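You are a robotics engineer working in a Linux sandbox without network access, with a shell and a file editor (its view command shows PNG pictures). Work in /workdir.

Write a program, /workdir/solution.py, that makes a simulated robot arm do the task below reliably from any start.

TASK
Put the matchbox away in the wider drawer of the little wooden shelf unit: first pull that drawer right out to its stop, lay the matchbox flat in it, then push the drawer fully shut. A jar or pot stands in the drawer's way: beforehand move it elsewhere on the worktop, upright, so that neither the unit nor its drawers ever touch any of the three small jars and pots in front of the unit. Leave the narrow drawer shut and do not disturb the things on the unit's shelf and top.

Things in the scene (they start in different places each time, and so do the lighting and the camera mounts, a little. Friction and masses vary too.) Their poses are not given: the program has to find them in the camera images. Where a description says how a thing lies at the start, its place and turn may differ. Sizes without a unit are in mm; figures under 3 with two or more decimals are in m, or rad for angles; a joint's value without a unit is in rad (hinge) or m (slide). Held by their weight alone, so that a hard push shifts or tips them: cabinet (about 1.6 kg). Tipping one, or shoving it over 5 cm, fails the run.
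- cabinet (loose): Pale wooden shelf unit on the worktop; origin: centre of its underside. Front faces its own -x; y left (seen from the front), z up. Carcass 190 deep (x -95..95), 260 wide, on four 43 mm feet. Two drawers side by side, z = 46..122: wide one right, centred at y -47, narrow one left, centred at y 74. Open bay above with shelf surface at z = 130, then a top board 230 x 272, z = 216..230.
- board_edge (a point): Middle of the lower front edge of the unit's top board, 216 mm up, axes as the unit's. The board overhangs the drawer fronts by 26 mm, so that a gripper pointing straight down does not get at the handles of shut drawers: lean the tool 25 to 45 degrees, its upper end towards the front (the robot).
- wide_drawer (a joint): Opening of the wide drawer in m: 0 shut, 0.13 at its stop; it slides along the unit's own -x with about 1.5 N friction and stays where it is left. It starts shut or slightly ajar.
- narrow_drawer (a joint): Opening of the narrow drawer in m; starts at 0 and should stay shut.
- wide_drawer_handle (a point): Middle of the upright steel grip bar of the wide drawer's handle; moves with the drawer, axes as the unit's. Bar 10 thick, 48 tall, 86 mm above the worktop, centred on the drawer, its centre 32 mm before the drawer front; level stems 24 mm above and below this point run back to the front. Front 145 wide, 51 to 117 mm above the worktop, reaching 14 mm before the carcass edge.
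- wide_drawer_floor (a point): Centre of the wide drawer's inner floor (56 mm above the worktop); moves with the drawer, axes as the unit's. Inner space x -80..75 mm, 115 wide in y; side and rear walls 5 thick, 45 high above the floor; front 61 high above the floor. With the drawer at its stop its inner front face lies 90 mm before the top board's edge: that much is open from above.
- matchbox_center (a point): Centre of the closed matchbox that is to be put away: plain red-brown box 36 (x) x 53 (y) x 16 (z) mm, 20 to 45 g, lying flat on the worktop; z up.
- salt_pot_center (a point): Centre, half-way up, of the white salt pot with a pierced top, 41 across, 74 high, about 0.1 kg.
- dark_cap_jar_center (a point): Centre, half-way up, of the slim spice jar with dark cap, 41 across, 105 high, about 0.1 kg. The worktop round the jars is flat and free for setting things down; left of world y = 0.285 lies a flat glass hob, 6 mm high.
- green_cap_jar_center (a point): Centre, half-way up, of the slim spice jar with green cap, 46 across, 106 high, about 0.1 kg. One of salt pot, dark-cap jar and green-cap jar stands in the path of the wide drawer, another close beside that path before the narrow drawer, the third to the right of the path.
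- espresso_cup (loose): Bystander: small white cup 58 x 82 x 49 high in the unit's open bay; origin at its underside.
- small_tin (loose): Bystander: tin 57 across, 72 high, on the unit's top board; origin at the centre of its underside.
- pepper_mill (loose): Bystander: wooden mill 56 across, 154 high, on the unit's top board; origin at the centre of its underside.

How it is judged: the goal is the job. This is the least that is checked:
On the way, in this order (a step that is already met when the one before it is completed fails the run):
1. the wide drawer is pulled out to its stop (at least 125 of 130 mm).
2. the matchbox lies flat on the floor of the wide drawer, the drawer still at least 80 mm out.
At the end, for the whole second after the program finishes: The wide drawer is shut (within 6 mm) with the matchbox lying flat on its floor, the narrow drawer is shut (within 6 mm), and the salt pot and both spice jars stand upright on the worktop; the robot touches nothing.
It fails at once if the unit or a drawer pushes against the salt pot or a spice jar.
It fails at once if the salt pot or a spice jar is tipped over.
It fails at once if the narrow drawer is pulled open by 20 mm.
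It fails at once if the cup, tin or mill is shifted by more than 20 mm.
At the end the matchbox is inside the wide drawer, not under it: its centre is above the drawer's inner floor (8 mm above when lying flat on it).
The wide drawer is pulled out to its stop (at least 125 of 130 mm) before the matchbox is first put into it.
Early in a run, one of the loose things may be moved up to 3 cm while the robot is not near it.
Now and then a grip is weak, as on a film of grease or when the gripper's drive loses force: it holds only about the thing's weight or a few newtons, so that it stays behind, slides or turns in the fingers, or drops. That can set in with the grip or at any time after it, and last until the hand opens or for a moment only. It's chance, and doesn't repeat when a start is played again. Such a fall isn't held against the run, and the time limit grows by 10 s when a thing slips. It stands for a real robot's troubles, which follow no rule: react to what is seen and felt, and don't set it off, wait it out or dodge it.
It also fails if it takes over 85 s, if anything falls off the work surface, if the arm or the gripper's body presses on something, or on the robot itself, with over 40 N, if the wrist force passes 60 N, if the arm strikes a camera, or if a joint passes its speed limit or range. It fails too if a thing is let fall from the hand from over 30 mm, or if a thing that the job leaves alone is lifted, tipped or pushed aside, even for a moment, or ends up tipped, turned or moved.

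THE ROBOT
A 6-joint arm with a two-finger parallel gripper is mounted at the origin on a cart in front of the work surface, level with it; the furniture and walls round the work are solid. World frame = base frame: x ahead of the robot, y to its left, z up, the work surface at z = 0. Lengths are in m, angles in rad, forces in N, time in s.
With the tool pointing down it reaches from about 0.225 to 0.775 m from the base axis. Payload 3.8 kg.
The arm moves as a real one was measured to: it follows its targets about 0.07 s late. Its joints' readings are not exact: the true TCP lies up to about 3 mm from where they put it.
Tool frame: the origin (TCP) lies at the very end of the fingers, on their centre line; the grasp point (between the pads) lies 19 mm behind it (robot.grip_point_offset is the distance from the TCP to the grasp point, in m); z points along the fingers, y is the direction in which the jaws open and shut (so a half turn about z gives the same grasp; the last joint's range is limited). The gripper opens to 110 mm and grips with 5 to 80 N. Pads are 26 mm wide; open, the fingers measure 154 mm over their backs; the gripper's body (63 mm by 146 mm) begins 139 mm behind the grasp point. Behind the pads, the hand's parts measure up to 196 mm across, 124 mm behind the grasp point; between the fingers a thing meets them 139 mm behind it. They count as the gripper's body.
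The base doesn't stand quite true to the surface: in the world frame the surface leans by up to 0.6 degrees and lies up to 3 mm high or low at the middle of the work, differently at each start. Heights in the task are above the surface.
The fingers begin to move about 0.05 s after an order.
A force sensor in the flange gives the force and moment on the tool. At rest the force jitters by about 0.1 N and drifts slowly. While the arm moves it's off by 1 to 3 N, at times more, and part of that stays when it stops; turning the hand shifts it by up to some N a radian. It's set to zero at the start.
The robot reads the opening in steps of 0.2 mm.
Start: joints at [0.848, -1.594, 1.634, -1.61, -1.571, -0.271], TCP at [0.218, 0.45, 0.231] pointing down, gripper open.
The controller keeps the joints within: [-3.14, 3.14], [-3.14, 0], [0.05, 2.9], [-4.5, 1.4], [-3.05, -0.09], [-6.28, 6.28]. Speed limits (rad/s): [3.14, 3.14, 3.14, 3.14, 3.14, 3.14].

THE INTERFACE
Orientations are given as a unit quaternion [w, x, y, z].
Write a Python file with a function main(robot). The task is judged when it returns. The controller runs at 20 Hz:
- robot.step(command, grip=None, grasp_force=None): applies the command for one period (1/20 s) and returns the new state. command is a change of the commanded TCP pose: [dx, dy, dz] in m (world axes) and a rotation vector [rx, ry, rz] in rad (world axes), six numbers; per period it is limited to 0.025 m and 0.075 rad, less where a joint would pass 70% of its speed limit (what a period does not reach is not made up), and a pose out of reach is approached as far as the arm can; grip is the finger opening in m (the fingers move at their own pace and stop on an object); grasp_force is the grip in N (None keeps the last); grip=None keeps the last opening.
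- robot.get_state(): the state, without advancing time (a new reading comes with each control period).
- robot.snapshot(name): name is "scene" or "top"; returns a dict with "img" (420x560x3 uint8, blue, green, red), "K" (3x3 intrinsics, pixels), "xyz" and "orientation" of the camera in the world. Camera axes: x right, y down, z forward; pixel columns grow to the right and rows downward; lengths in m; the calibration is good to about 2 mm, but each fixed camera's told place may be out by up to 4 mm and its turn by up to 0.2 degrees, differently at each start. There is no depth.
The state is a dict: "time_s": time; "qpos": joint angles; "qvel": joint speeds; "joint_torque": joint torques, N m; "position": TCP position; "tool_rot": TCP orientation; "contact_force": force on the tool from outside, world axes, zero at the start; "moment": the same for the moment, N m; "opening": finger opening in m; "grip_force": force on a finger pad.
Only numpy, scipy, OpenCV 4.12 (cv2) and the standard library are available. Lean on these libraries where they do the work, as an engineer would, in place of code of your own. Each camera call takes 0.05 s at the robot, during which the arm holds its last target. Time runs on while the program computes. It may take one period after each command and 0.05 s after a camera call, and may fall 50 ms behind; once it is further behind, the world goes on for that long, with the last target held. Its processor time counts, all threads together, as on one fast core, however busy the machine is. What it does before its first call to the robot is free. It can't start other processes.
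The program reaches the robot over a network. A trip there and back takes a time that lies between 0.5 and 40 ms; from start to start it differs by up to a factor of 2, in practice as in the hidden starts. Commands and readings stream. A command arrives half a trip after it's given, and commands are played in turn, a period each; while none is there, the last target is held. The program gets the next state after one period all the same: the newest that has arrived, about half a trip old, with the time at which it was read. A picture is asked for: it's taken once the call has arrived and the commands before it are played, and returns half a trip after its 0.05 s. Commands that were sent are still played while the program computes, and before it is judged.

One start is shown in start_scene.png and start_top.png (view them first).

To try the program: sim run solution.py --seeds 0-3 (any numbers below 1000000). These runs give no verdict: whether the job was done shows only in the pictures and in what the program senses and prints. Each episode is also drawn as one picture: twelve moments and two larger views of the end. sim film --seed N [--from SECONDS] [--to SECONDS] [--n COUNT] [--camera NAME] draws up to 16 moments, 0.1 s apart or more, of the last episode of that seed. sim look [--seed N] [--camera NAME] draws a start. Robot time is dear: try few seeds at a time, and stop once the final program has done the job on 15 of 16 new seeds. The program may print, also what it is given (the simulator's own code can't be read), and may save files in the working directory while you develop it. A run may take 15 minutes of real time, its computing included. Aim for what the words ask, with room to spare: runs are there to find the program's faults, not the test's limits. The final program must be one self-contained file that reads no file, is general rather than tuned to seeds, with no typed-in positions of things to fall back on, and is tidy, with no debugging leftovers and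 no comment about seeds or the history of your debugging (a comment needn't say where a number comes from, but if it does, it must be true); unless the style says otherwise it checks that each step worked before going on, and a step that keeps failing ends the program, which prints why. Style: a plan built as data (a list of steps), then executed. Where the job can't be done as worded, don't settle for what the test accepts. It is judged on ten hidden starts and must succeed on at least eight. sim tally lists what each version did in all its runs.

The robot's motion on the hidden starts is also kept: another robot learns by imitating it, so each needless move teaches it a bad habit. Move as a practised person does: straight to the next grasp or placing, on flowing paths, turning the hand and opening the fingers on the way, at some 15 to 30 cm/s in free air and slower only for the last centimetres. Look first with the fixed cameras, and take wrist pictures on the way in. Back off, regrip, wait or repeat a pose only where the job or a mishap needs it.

View /workdir/start_scene.png

View /workdir/start_top.png

```bash
cd /workdir; ls -la; sim --help; sim run --help; sim look --help; sim film --help; nproc; python3 -c "import cv2,scipy,sys;print(cv2.__version__,scipy.__version__,sys.version)"
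```

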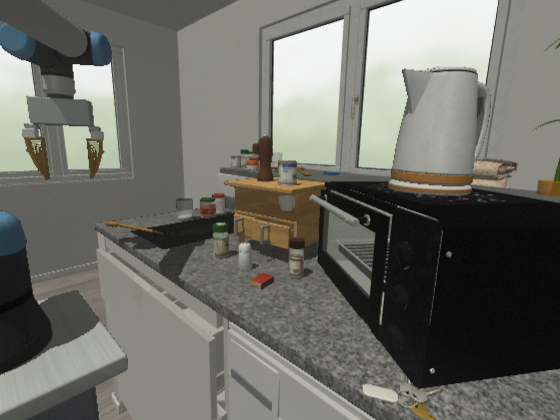

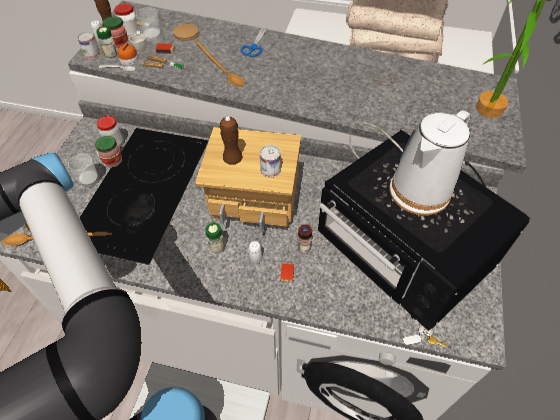

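```text
total 724
drwxr-xr-x  3 agent agent   4096 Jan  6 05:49 .
drwxr-xr-x 23 root  root    4096 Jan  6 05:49 ..
drwxr-xr-x  2 agent agent   4096 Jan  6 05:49 pics
-rw-r--r--  1 agent agent 344313 Jan  1  1970 start_scene.png
-rw-r--r--  1 agent agent 378842 Jan  1  1970 start_top.png
usage: sim [-h] {run,look,film,tally} ...

positional arguments:
  {run,look,film,tally}

options:
  -h, --help            show this help message and exit
usage: sim run [-h] [--seeds SEEDS] [--film] program

positional arguments:
  program

options:
  -h, --help     show this help message and exit
  --seeds SEEDS
  --film
usage: sim look [-h] [--seed SEED] [--camera CAMERA]

options:
  -h, --help       show this help message and exit
  --seed SEED
  --camera CAMERA
usage: sim film [-h] [--seed SEED] [--from START] [--to STOP] [--n N]
                [--camera CAMERA]

options:
  -h, --help       show this help message and exit
  --seed SEED
  --from START
  --to STOP
  --n N
  --camera CAMERA
4
4.12.0 1.16.1 3.13.15 (main, Aug  5 2026, 12:25:43) [GCC 15.3.0]
```

```bash
cd /workdir; mkdir -p data; cat > grab.py <<'E'
import numpy as np, pickle, time, os
def main(robot):
    s=robot.get_state(); print(s, robot.grip_point_offset, [a for a in dir(robot) if a[0]!='_'])
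    d={n:robot.snapshot(n) for n in ('scene','top')}
    for n in d: print(n,{k:v for k,v in d[n].items() if k!='img'})
    k=len(os.listdir('data'))
    pickle.dump(d,open(f'data/s{k}.pkl','wb'))
E
sim run grab.py --seeds 0-0; ls data pics; sim look --seed 1; ls pics; sim tally
```

```text
seed 0: ran (1.47 s)
  peaks (forces smoothed over 0.04 s; joint_speed as a share of its limit): {'wrist_N': 0.02, 'joint_speed': 0.0}
  printed:
    {'time_s': 0.0, 'qpos': array([ 0.847692, -1.594308,  1.633812, -1.610304, -1.5708  , -0.27132 ]), 'qvel': array([ 6.45023827e-04,  4.64905431e-05, -1.30567463e-03, -3.93430538e-04,
           -9.22427831e-04, -7.07080319e-04]), 'joint_torque': array([-2.45500580e-02, -2.36699952e+01, -2.45441390e+01, -2.80162704e+00,
           -1.44241173e-02,  1.51815295e-03]), 'position': array([0.2182846 , 0.449829  , 0.23110136]), 'tool_rot': array([ 2.28285017e-06, -5.30767589e-01,  8.47517414e-01, -1.23887569e-06]), 'contact_force': array([0., 0., 0.]), 'moment': array([-6.49132155e-05, -9.13349680e-04,  5.52494720e-04]), 'grip_force': 0.0, 'opening': 0.11055} 0.0189 ['Unreachable', 'get_state', 'grip_point_offset', 'snapshot', 'step']
    scene {'K': array([[294.58804638,   0.        , 281.33291516],
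           [  0.        , 294.58804638, 207.91047984],
           [  0.        ,   0.        ,   1.        ]]), 'xyz': array([ 0.02679493, -0.6546999 ,  0.31666187]), 'orientation': array([-0.59317211,  0.71317282, -0.29868473,  0.22431853])}
    top {'K': array([[460.26097491,   0.        , 276.48820421],
           [  0.        , 460.26097491, 208.31626711],
           [  0.        ,   0.        ,   1.        ]]), 'xyz': array([-0.17200618, -0.26480044,  1.18106571]), 'orientation': array([-0.26559904,  0.75573251, -0.56506285,  0.19755883])}
1 run
data:
s0.pkl

pics:
picture: /workdir/pics/look_1.png
look_1.png
version 1, grab.py: 1 runs, on seeds 0; peak wrist force 0 N, highest fall 0 mm, largest shift of a thing to be left alone 0 mm
The program as it stands hasn't run.
```

```bash
cd /workdir; for s in 1 2 3 4 5 6; do sim look --seed $s --camera top;  cp pics/look_$s.png pics/top_$s.png; done; ls pics; python3 -c "
import cv2,pickle
print(cv2.imread('pics/top_1.png').shape)
d=pickle.load(open('data/s0.pkl','rb'))
a=cv2.resize(d['top']['img'][100:330,150:400],None,fx=4,fy=4,interpolation=cv2.INTER_CUBIC)
b=cv2.resize(d['scene']['img'][110:340,150:400],None,fx=4,fy=4,interpolation=cv2.INTER_CUBIC)
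import numpy as np
cv2.imwrite('pics/z.png',np.hstack([a,b]))
"
```

View /workdir/pics/z.png

View /workdir/pics/top_1.png

```text
picture: /workdir/pics/look_2.png
picture: /workdir/pics/look_3.png
picture: /workdir/pics/look_4.png
picture: /workdir/pics/look_5.png
picture: /workdir/pics/look_6.png
picture: /workdir/pics/look_7.png
look_1.png
look_2.png
look_3.png
look_4.png
look_5.png
look_6.png
look_7.png
top_1.png
top_2.png
top_3.png
top_4.png
top_5.png
top_6.png
(420, 560, 3)
```

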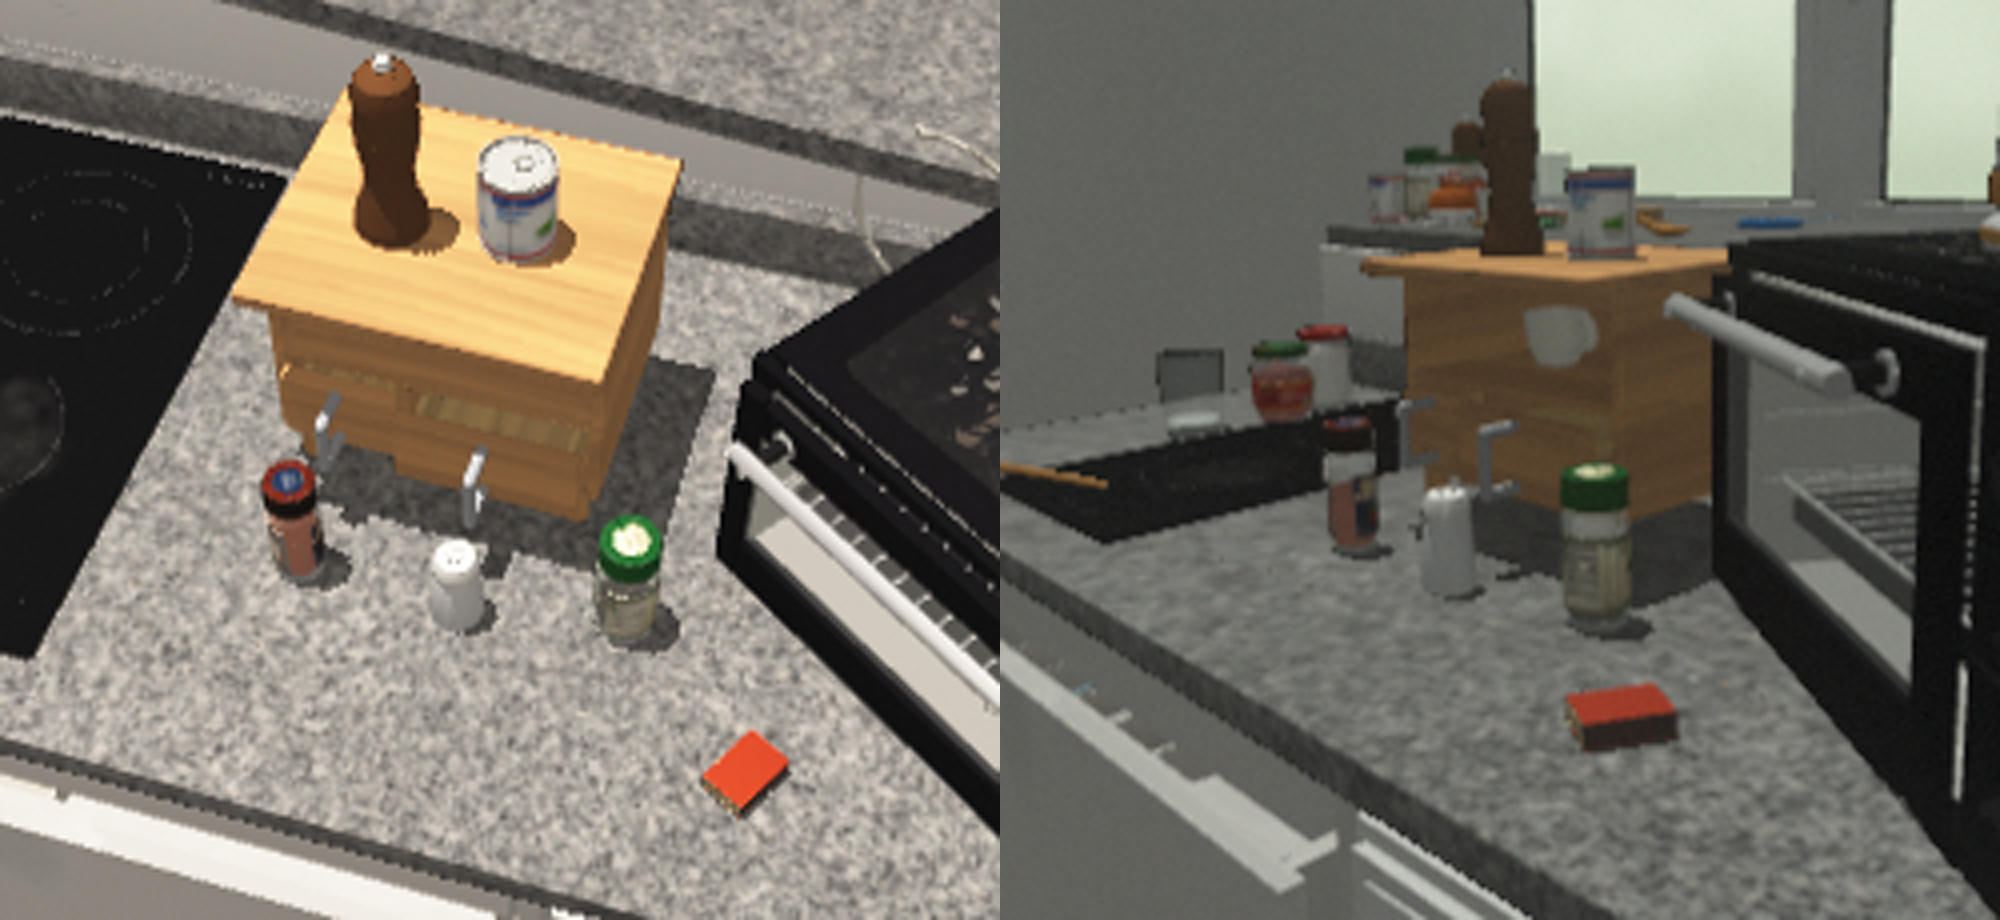

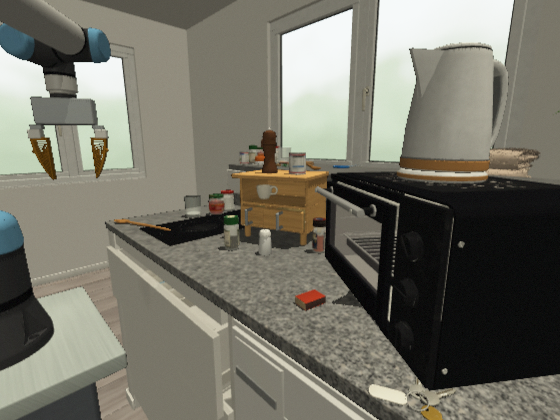

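```bash
cd /workdir; rm pics/top_*; sed -i '/print/d' grab.py; sed -i 's/^    d=/    d=/' grab.py; cat grab.py; sim run grab.py --seeds 1-11 | grep -c ran; ls data; cat > mont.py <<'E'
import cv2,pickle,numpy as np,sys
for cam,(y0,y1,x0,x1) in (('top',(95,335,150,400)),('scene',(110,350,150,400))):
    ims=[]
    for k in range(12):
        d=pickle.load(open(f'data/s{k}.pkl','rb'))
        a=cv2.resize(d[cam]['img'][y0:y1,x0:x1],None,fx=2,fy=2,interpolation=cv2.INTER_CUBIC)
        cv2.putText(a,str(k),(5,25),0,0.8,(0,0,255),2); ims.append(a)
        print(cam,d[cam]['xyz'].round(3),d[cam]['K'][0,0].round(1))
    cv2.imwrite(f'pics/m_{cam}.png',np.vstack([np.hstack(ims[i:i+4]) for i in range(0,12,4)]))
E
python3 mont.py
```

View /workdir/pics/m_top.png

View /workdir/pics/m_scene.png

```text
import numpy as np, pickle, time, os
def main(robot):
    d={n:robot.snapshot(n) for n in ('scene','top')}
    k=len(os.listdir('data'))
    pickle.dump(d,open(f'data/s{k}.pkl','wb'))
11
s0.pkl
s1.pkl
s10.pkl
s11.pkl
s2.pkl
s3.pkl
s4.pkl
s5.pkl
s6.pkl
s7.pkl
s8.pkl
s9.pkl
top [-0.172 -0.265  1.181] 460.3
top [-0.188 -0.285  1.2  ] 460.3
top [-0.182 -0.28   1.188] 460.3
top [-0.16  -0.269  1.183] 460.3
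top [-0.161 -0.269  1.182] 460.3
top [-0.177 -0.292  1.211] 460.3
top [-0.194 -0.281  1.201] 460.3
top [-0.174 -0.269  1.169] 460.3
top [-0.191 -0.262  1.196] 460.3
top [-0.174 -0.278  1.212] 460.3
top [-0.19  -0.272  1.205] 460.3
top [-0.197 -0.268  1.169] 460.3
scene [ 0.027 -0.655  0.317] 294.6
scene [ 0.022 -0.657  0.322] 294.6
scene [ 0.028 -0.645  0.322] 294.6
scene [ 0.045 -0.635  0.327] 294.6
scene [ 0.04  -0.632  0.349] 294.6
scene [ 0.046 -0.627  0.348] 294.6
scene [ 0.033 -0.629  0.314] 294.6
scene [ 0.012 -0.65   0.309] 294.6
scene [ 0.012 -0.634  0.341] 294.6
scene [ 0.016 -0.635  0.32 ] 294.6
scene [ 0.027 -0.621  0.324] 294.6
scene [ 0.013 -0.629  0.337] 294.6
```

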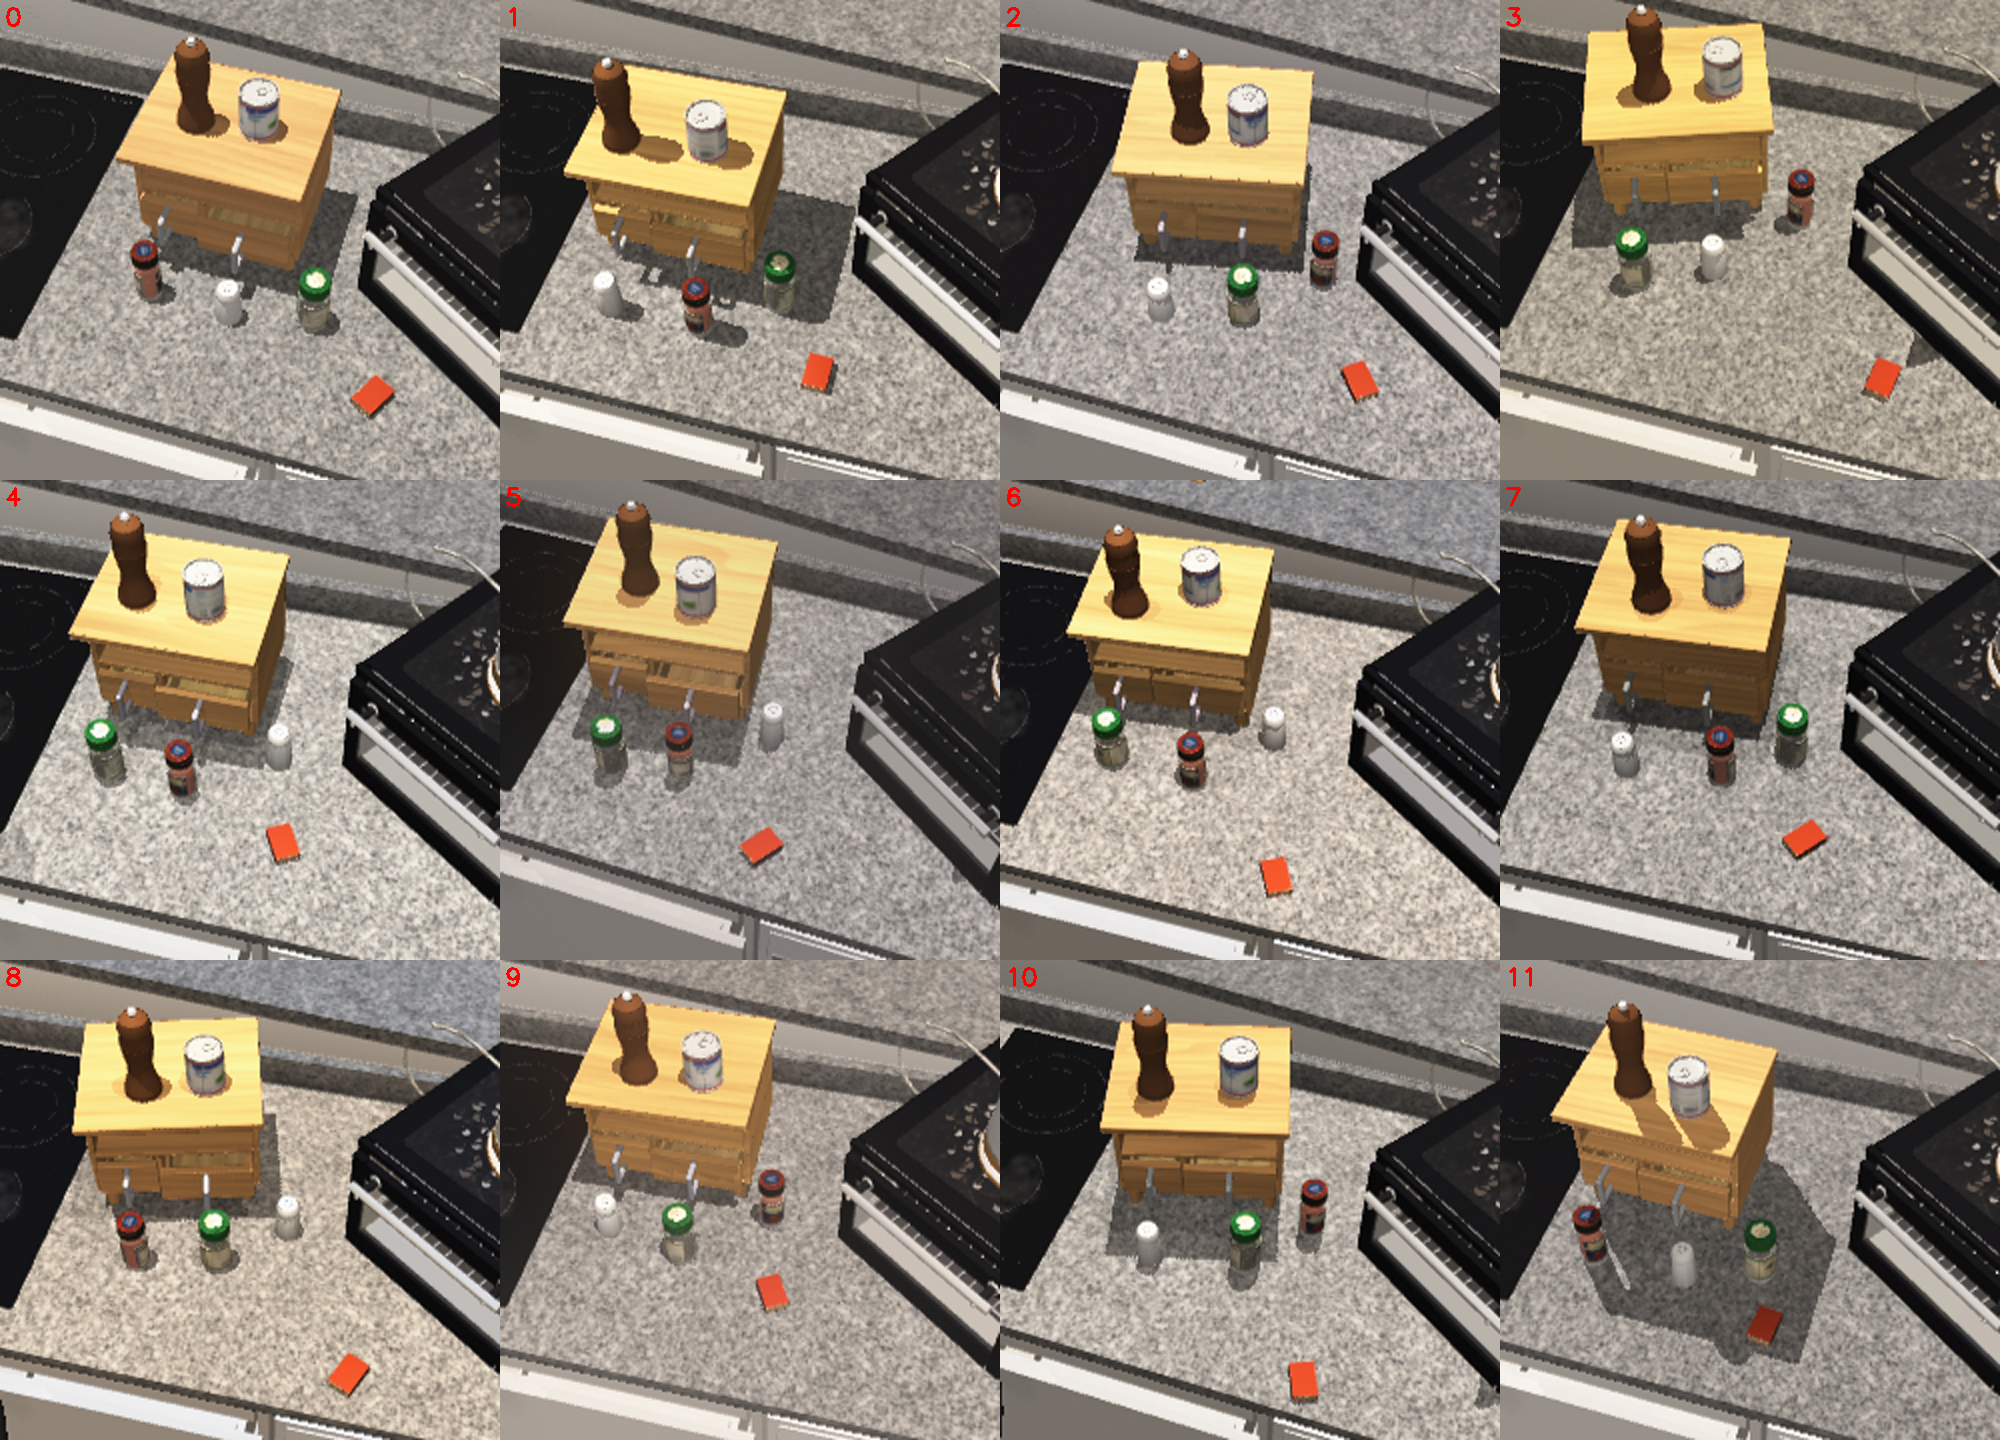

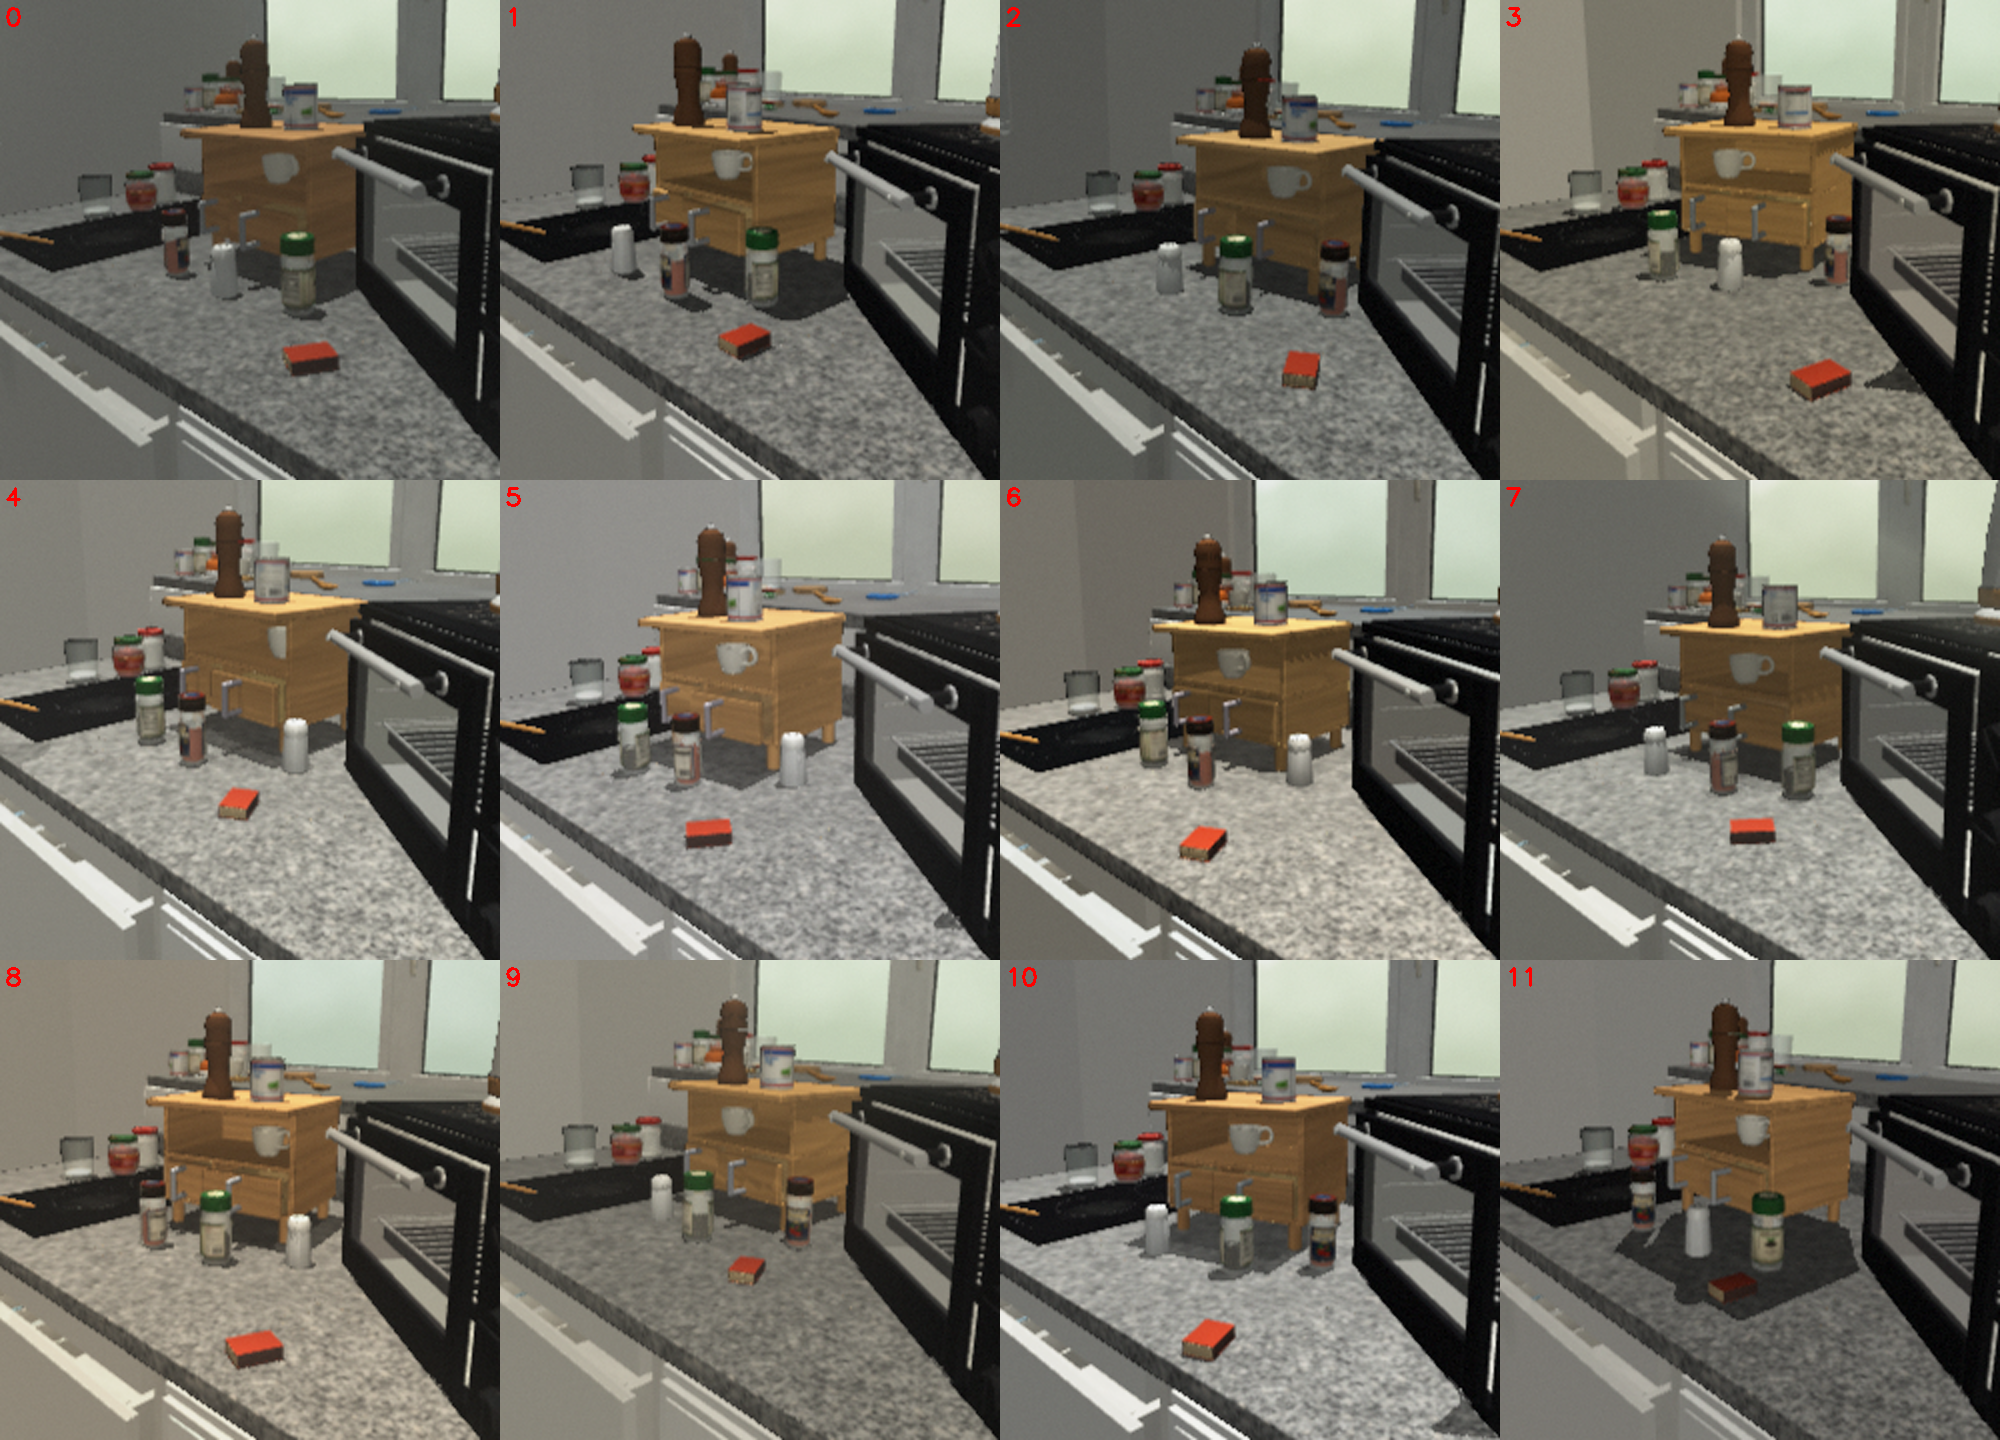

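```bash
cd /workdir; cat > util.py <<'E'
import cv2,pickle,numpy as np
from scipy.spatial.transform import Rotation as Rot
def load(k): return pickle.load(open(f'data/s{k}.pkl','rb'))
def R(s): return Rot.from_quat(s['orientation'],scalar_first=True).as_matrix()
def proj(s,P):
    c=(np.asarray(P,float)-s['xyz'])@R(s); u=c@s['K'].T; return u[...,:2]/u[...,2:]
def back(s,uv,z):
    d=R(s)@np.linalg.inv(s['K'])@np.array([uv[0],uv[1],1.]); return s['xyz']+d*(z-s['xyz'][2])/d[2]
def ortho(s,z,x0=0.2,x1=1.0,y0=-0.55,y1=0.5,res=0.001):
    X,Y=np.meshgrid(np.arange(x1,x0,-res),np.arange(y1,y0,-res),indexing='ij')
    uv=proj(s,np.dstack([X,Y,np.full_like(X,z)])).astype(np.float32)
    im=cv2.remap(s['img'],uv[...,0],uv[...,1],cv2.INTER_CUBIC)
    for x in np.arange(np.ceil(x0*10)/10,x1,0.1):
        r=int((x1-x)/res); cv2.line(im,(0,r),(im.shape[1],r),(255,255,0),1); cv2.putText(im,f'{x:.1f}',(0,r),0,0.5,(0,255,255))
    for y in np.arange(np.ceil(y0*10)/10,y1,0.1):
        c=int((y1-y)/res); cv2.line(im,(c,0),(c,im.shape[0]),(255,255,0),1); cv2.putText(im,f'{y:.1f}',(c,12),0,0.5,(0,255,255))
    return im
E
python3 -c "
from util import *
d=load(2)
cv2.imwrite('pics/z.png',np.hstack([ortho(d['top'],0),ortho(d['top'],0.23)]))
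a=cv2.resize(d['top']['img'][140:260,190:350],None,fx=7,fy=7,interpolation=cv2.INTER_NEAREST)
d=load(8)
b=cv2.resize(d['scene']['img'][165:285,200:360],None,fx=7,fy=7,interpolation=cv2.INTER_NEAREST)
cv2.imwrite('pics/z2.png',np.hstack([a,b]))
"
```

View /workdir/pics/z.png

View /workdir/pics/z2.png

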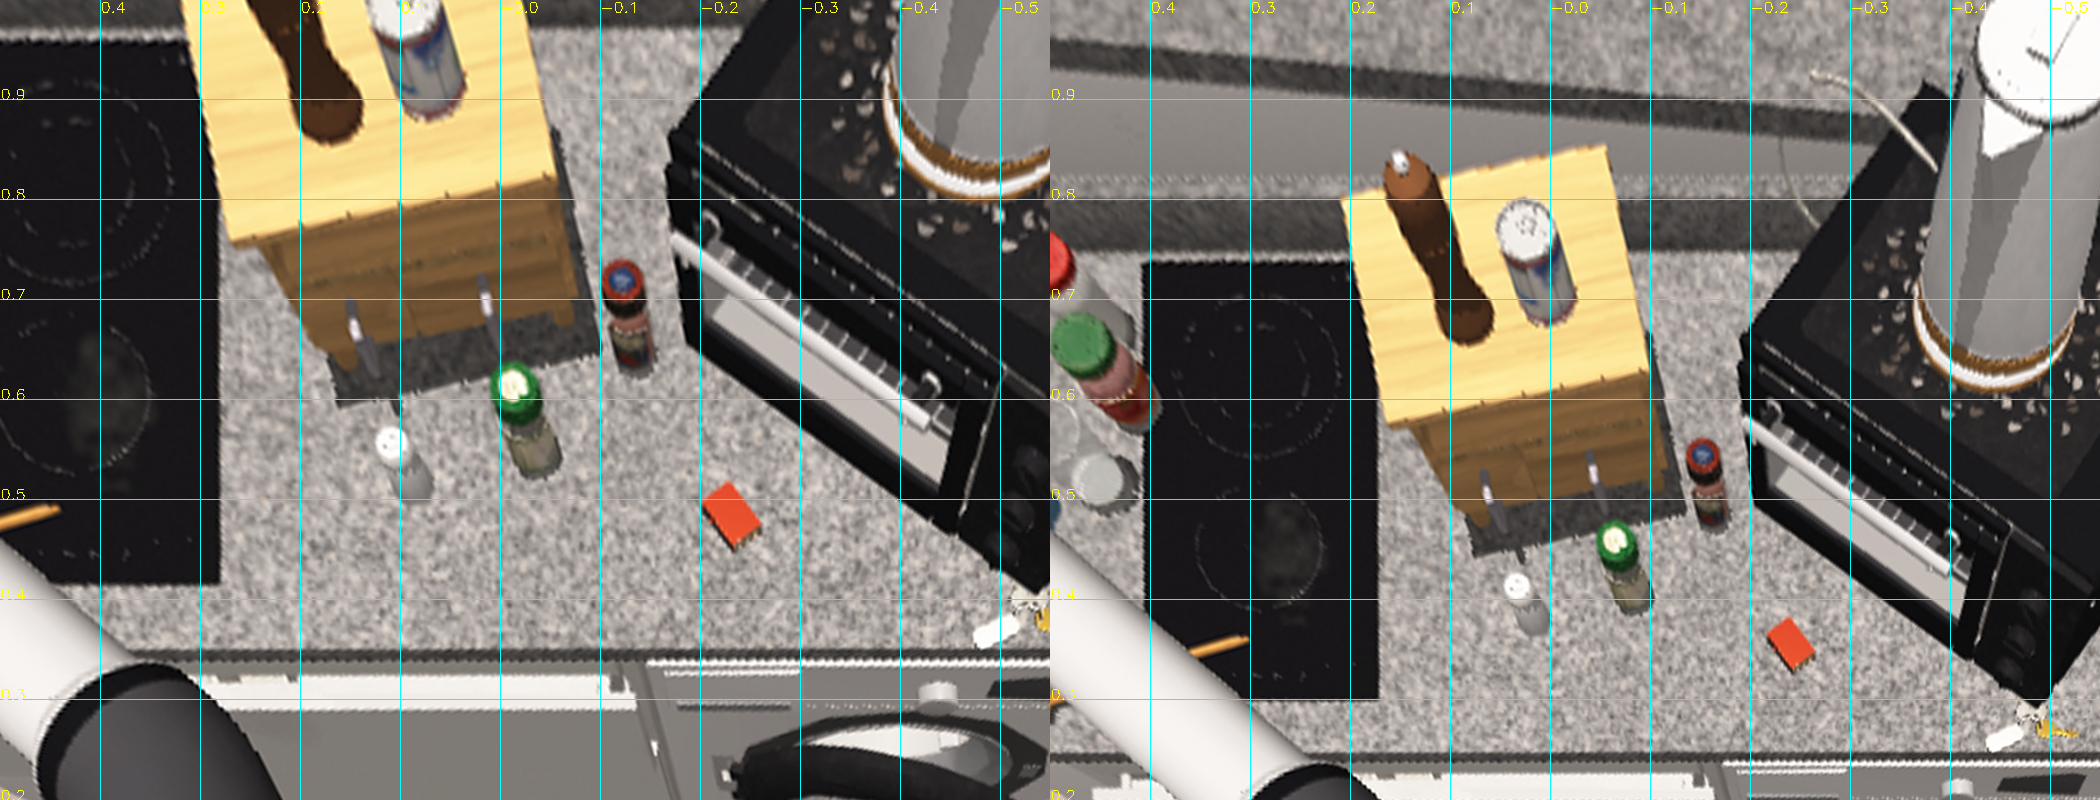

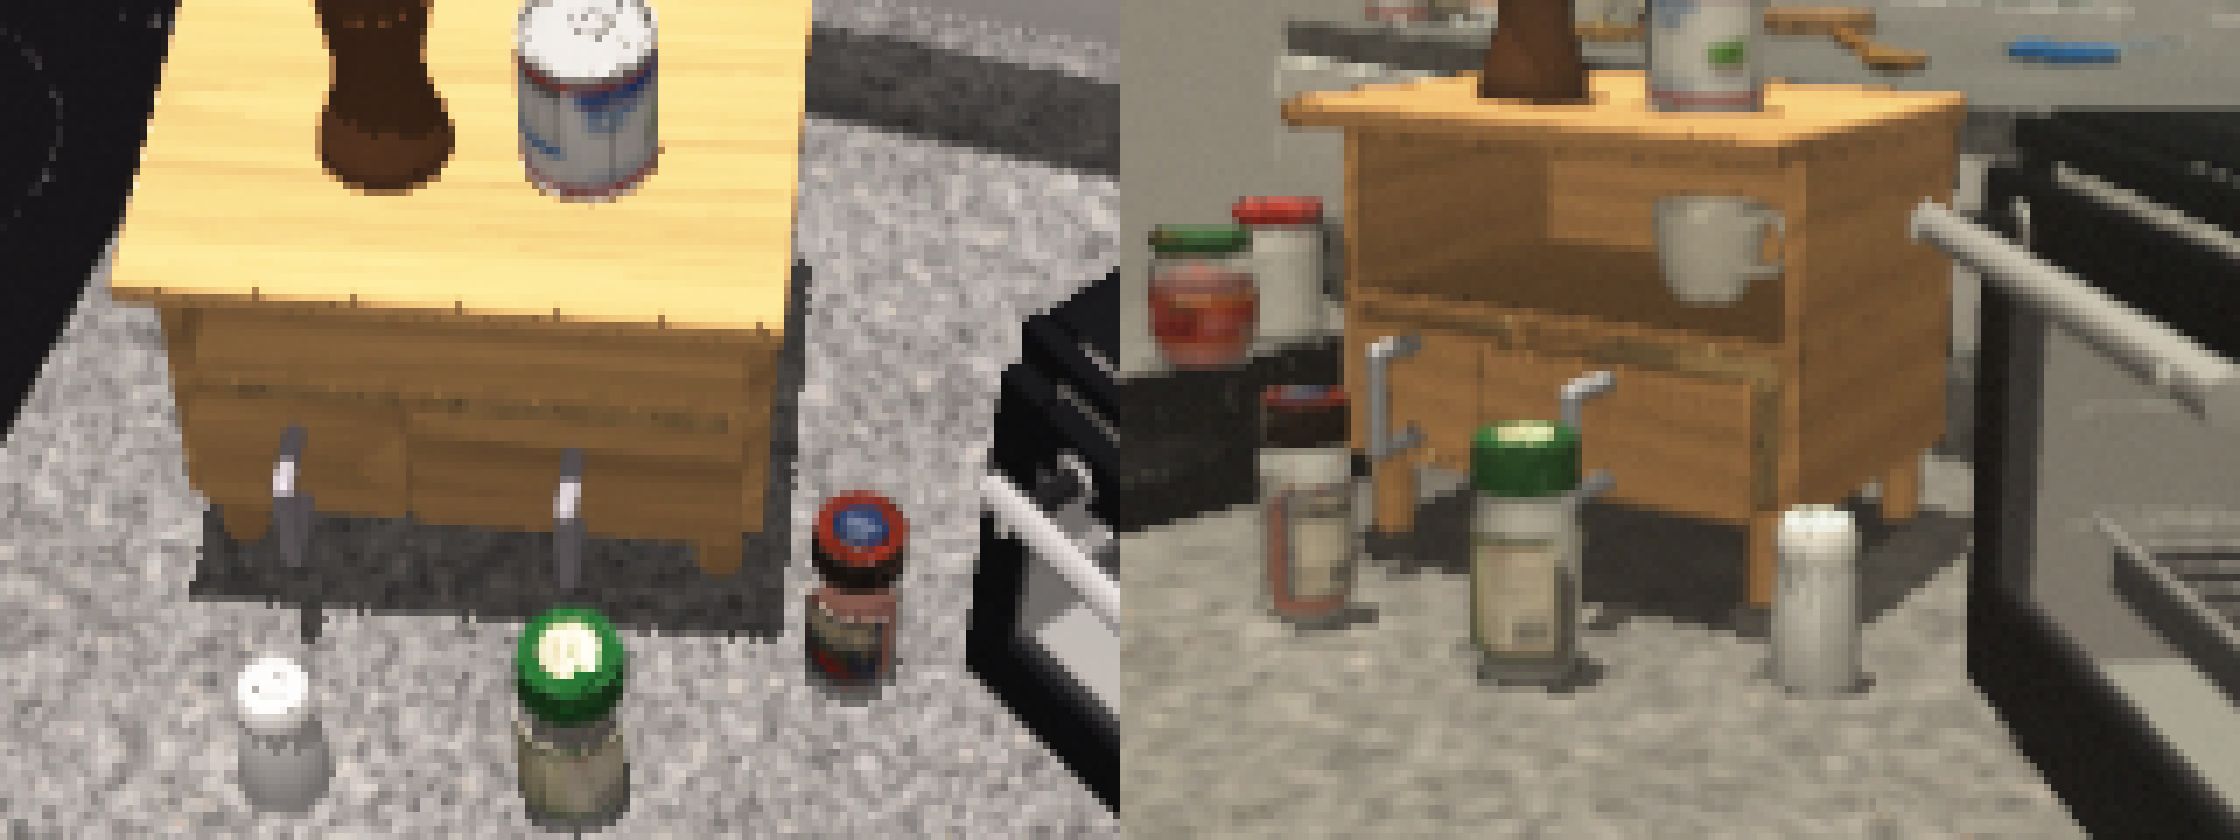

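```bash
cd /workdir; python3 -c "
from util import *
d=load(1)
a=cv2.resize(d['scene']['img'][0:200,0:140],None,fx=5,fy=5,interpolation=cv2.INTER_CUBIC)
b=cv2.resize(d['scene']['img'][160:360,300:450],None,fx=5,fy=5,interpolation=cv2.INTER_CUBIC)
c=cv2.resize(d['top']['img'][140:340,300:450],None,fx=5,fy=5,interpolation=cv2.INTER_CUBIC)
cv2.imwrite('pics/z.png',np.hstack([a,b,c]))
ims=[ortho(load(k)['top'],0.2,0.3,0.7,-0.5,0.0) for k in range(8)]
cv2.imwrite('pics/z2.png',np.vstack([np.hstack(ims[:4]),np.hstack(ims[4:])]))
def dh(q,d,a,al):
    c,s,ca,sa=np.cos(q),np.sin(q),np.cos(al),np.sin(al)
    return np.array([[c,-s*ca,s*sa,a*c],[s,c*ca,-c*sa,a*s],[0,sa,ca,d],[0,0,0,1]])
q=[ 0.847692, -1.594308,  1.633812, -1.610304, -1.5708  , -0.27132 ]
T=np.diag([-1.,-1,1,1])
for qq,p in zip(q,[(.1625,0,np.pi/2),(0,-.425,0),(0,-.3922,0),(.1333,0,np.pi/2),(.0997,0,-np.pi/2),(.0996,0,0)]):
    T=T@dh(qq,*p); print(T[:3,3])
print(T)
"
```

View /workdir/pics/z.png

View /workdir/pics/z2.png

```text
[0.     0.     0.1625]
[-0.00661156 -0.00749121  0.58738254]
[0.25271072 0.28633335 0.5718931 ]
[0.15276836 0.37454001 0.5718931 ]
[0.21874138 0.4492906  0.57189346]
[0.2187419  0.44929063 0.47229346]
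[[ 8.99669549e-01 -4.36571533e-01  5.18462067e-06  2.18741897e-01]
 [-4.36571533e-01 -8.99669549e-01  3.23388326e-07  4.49290628e-01]
 [ 4.52326320e-06 -2.55440042e-06 -1.00000000e+00  4.72293463e-01]
 [ 0.00000000e+00  0.00000000e+00  0.00000000e+00  1.00000000e+00]]
```

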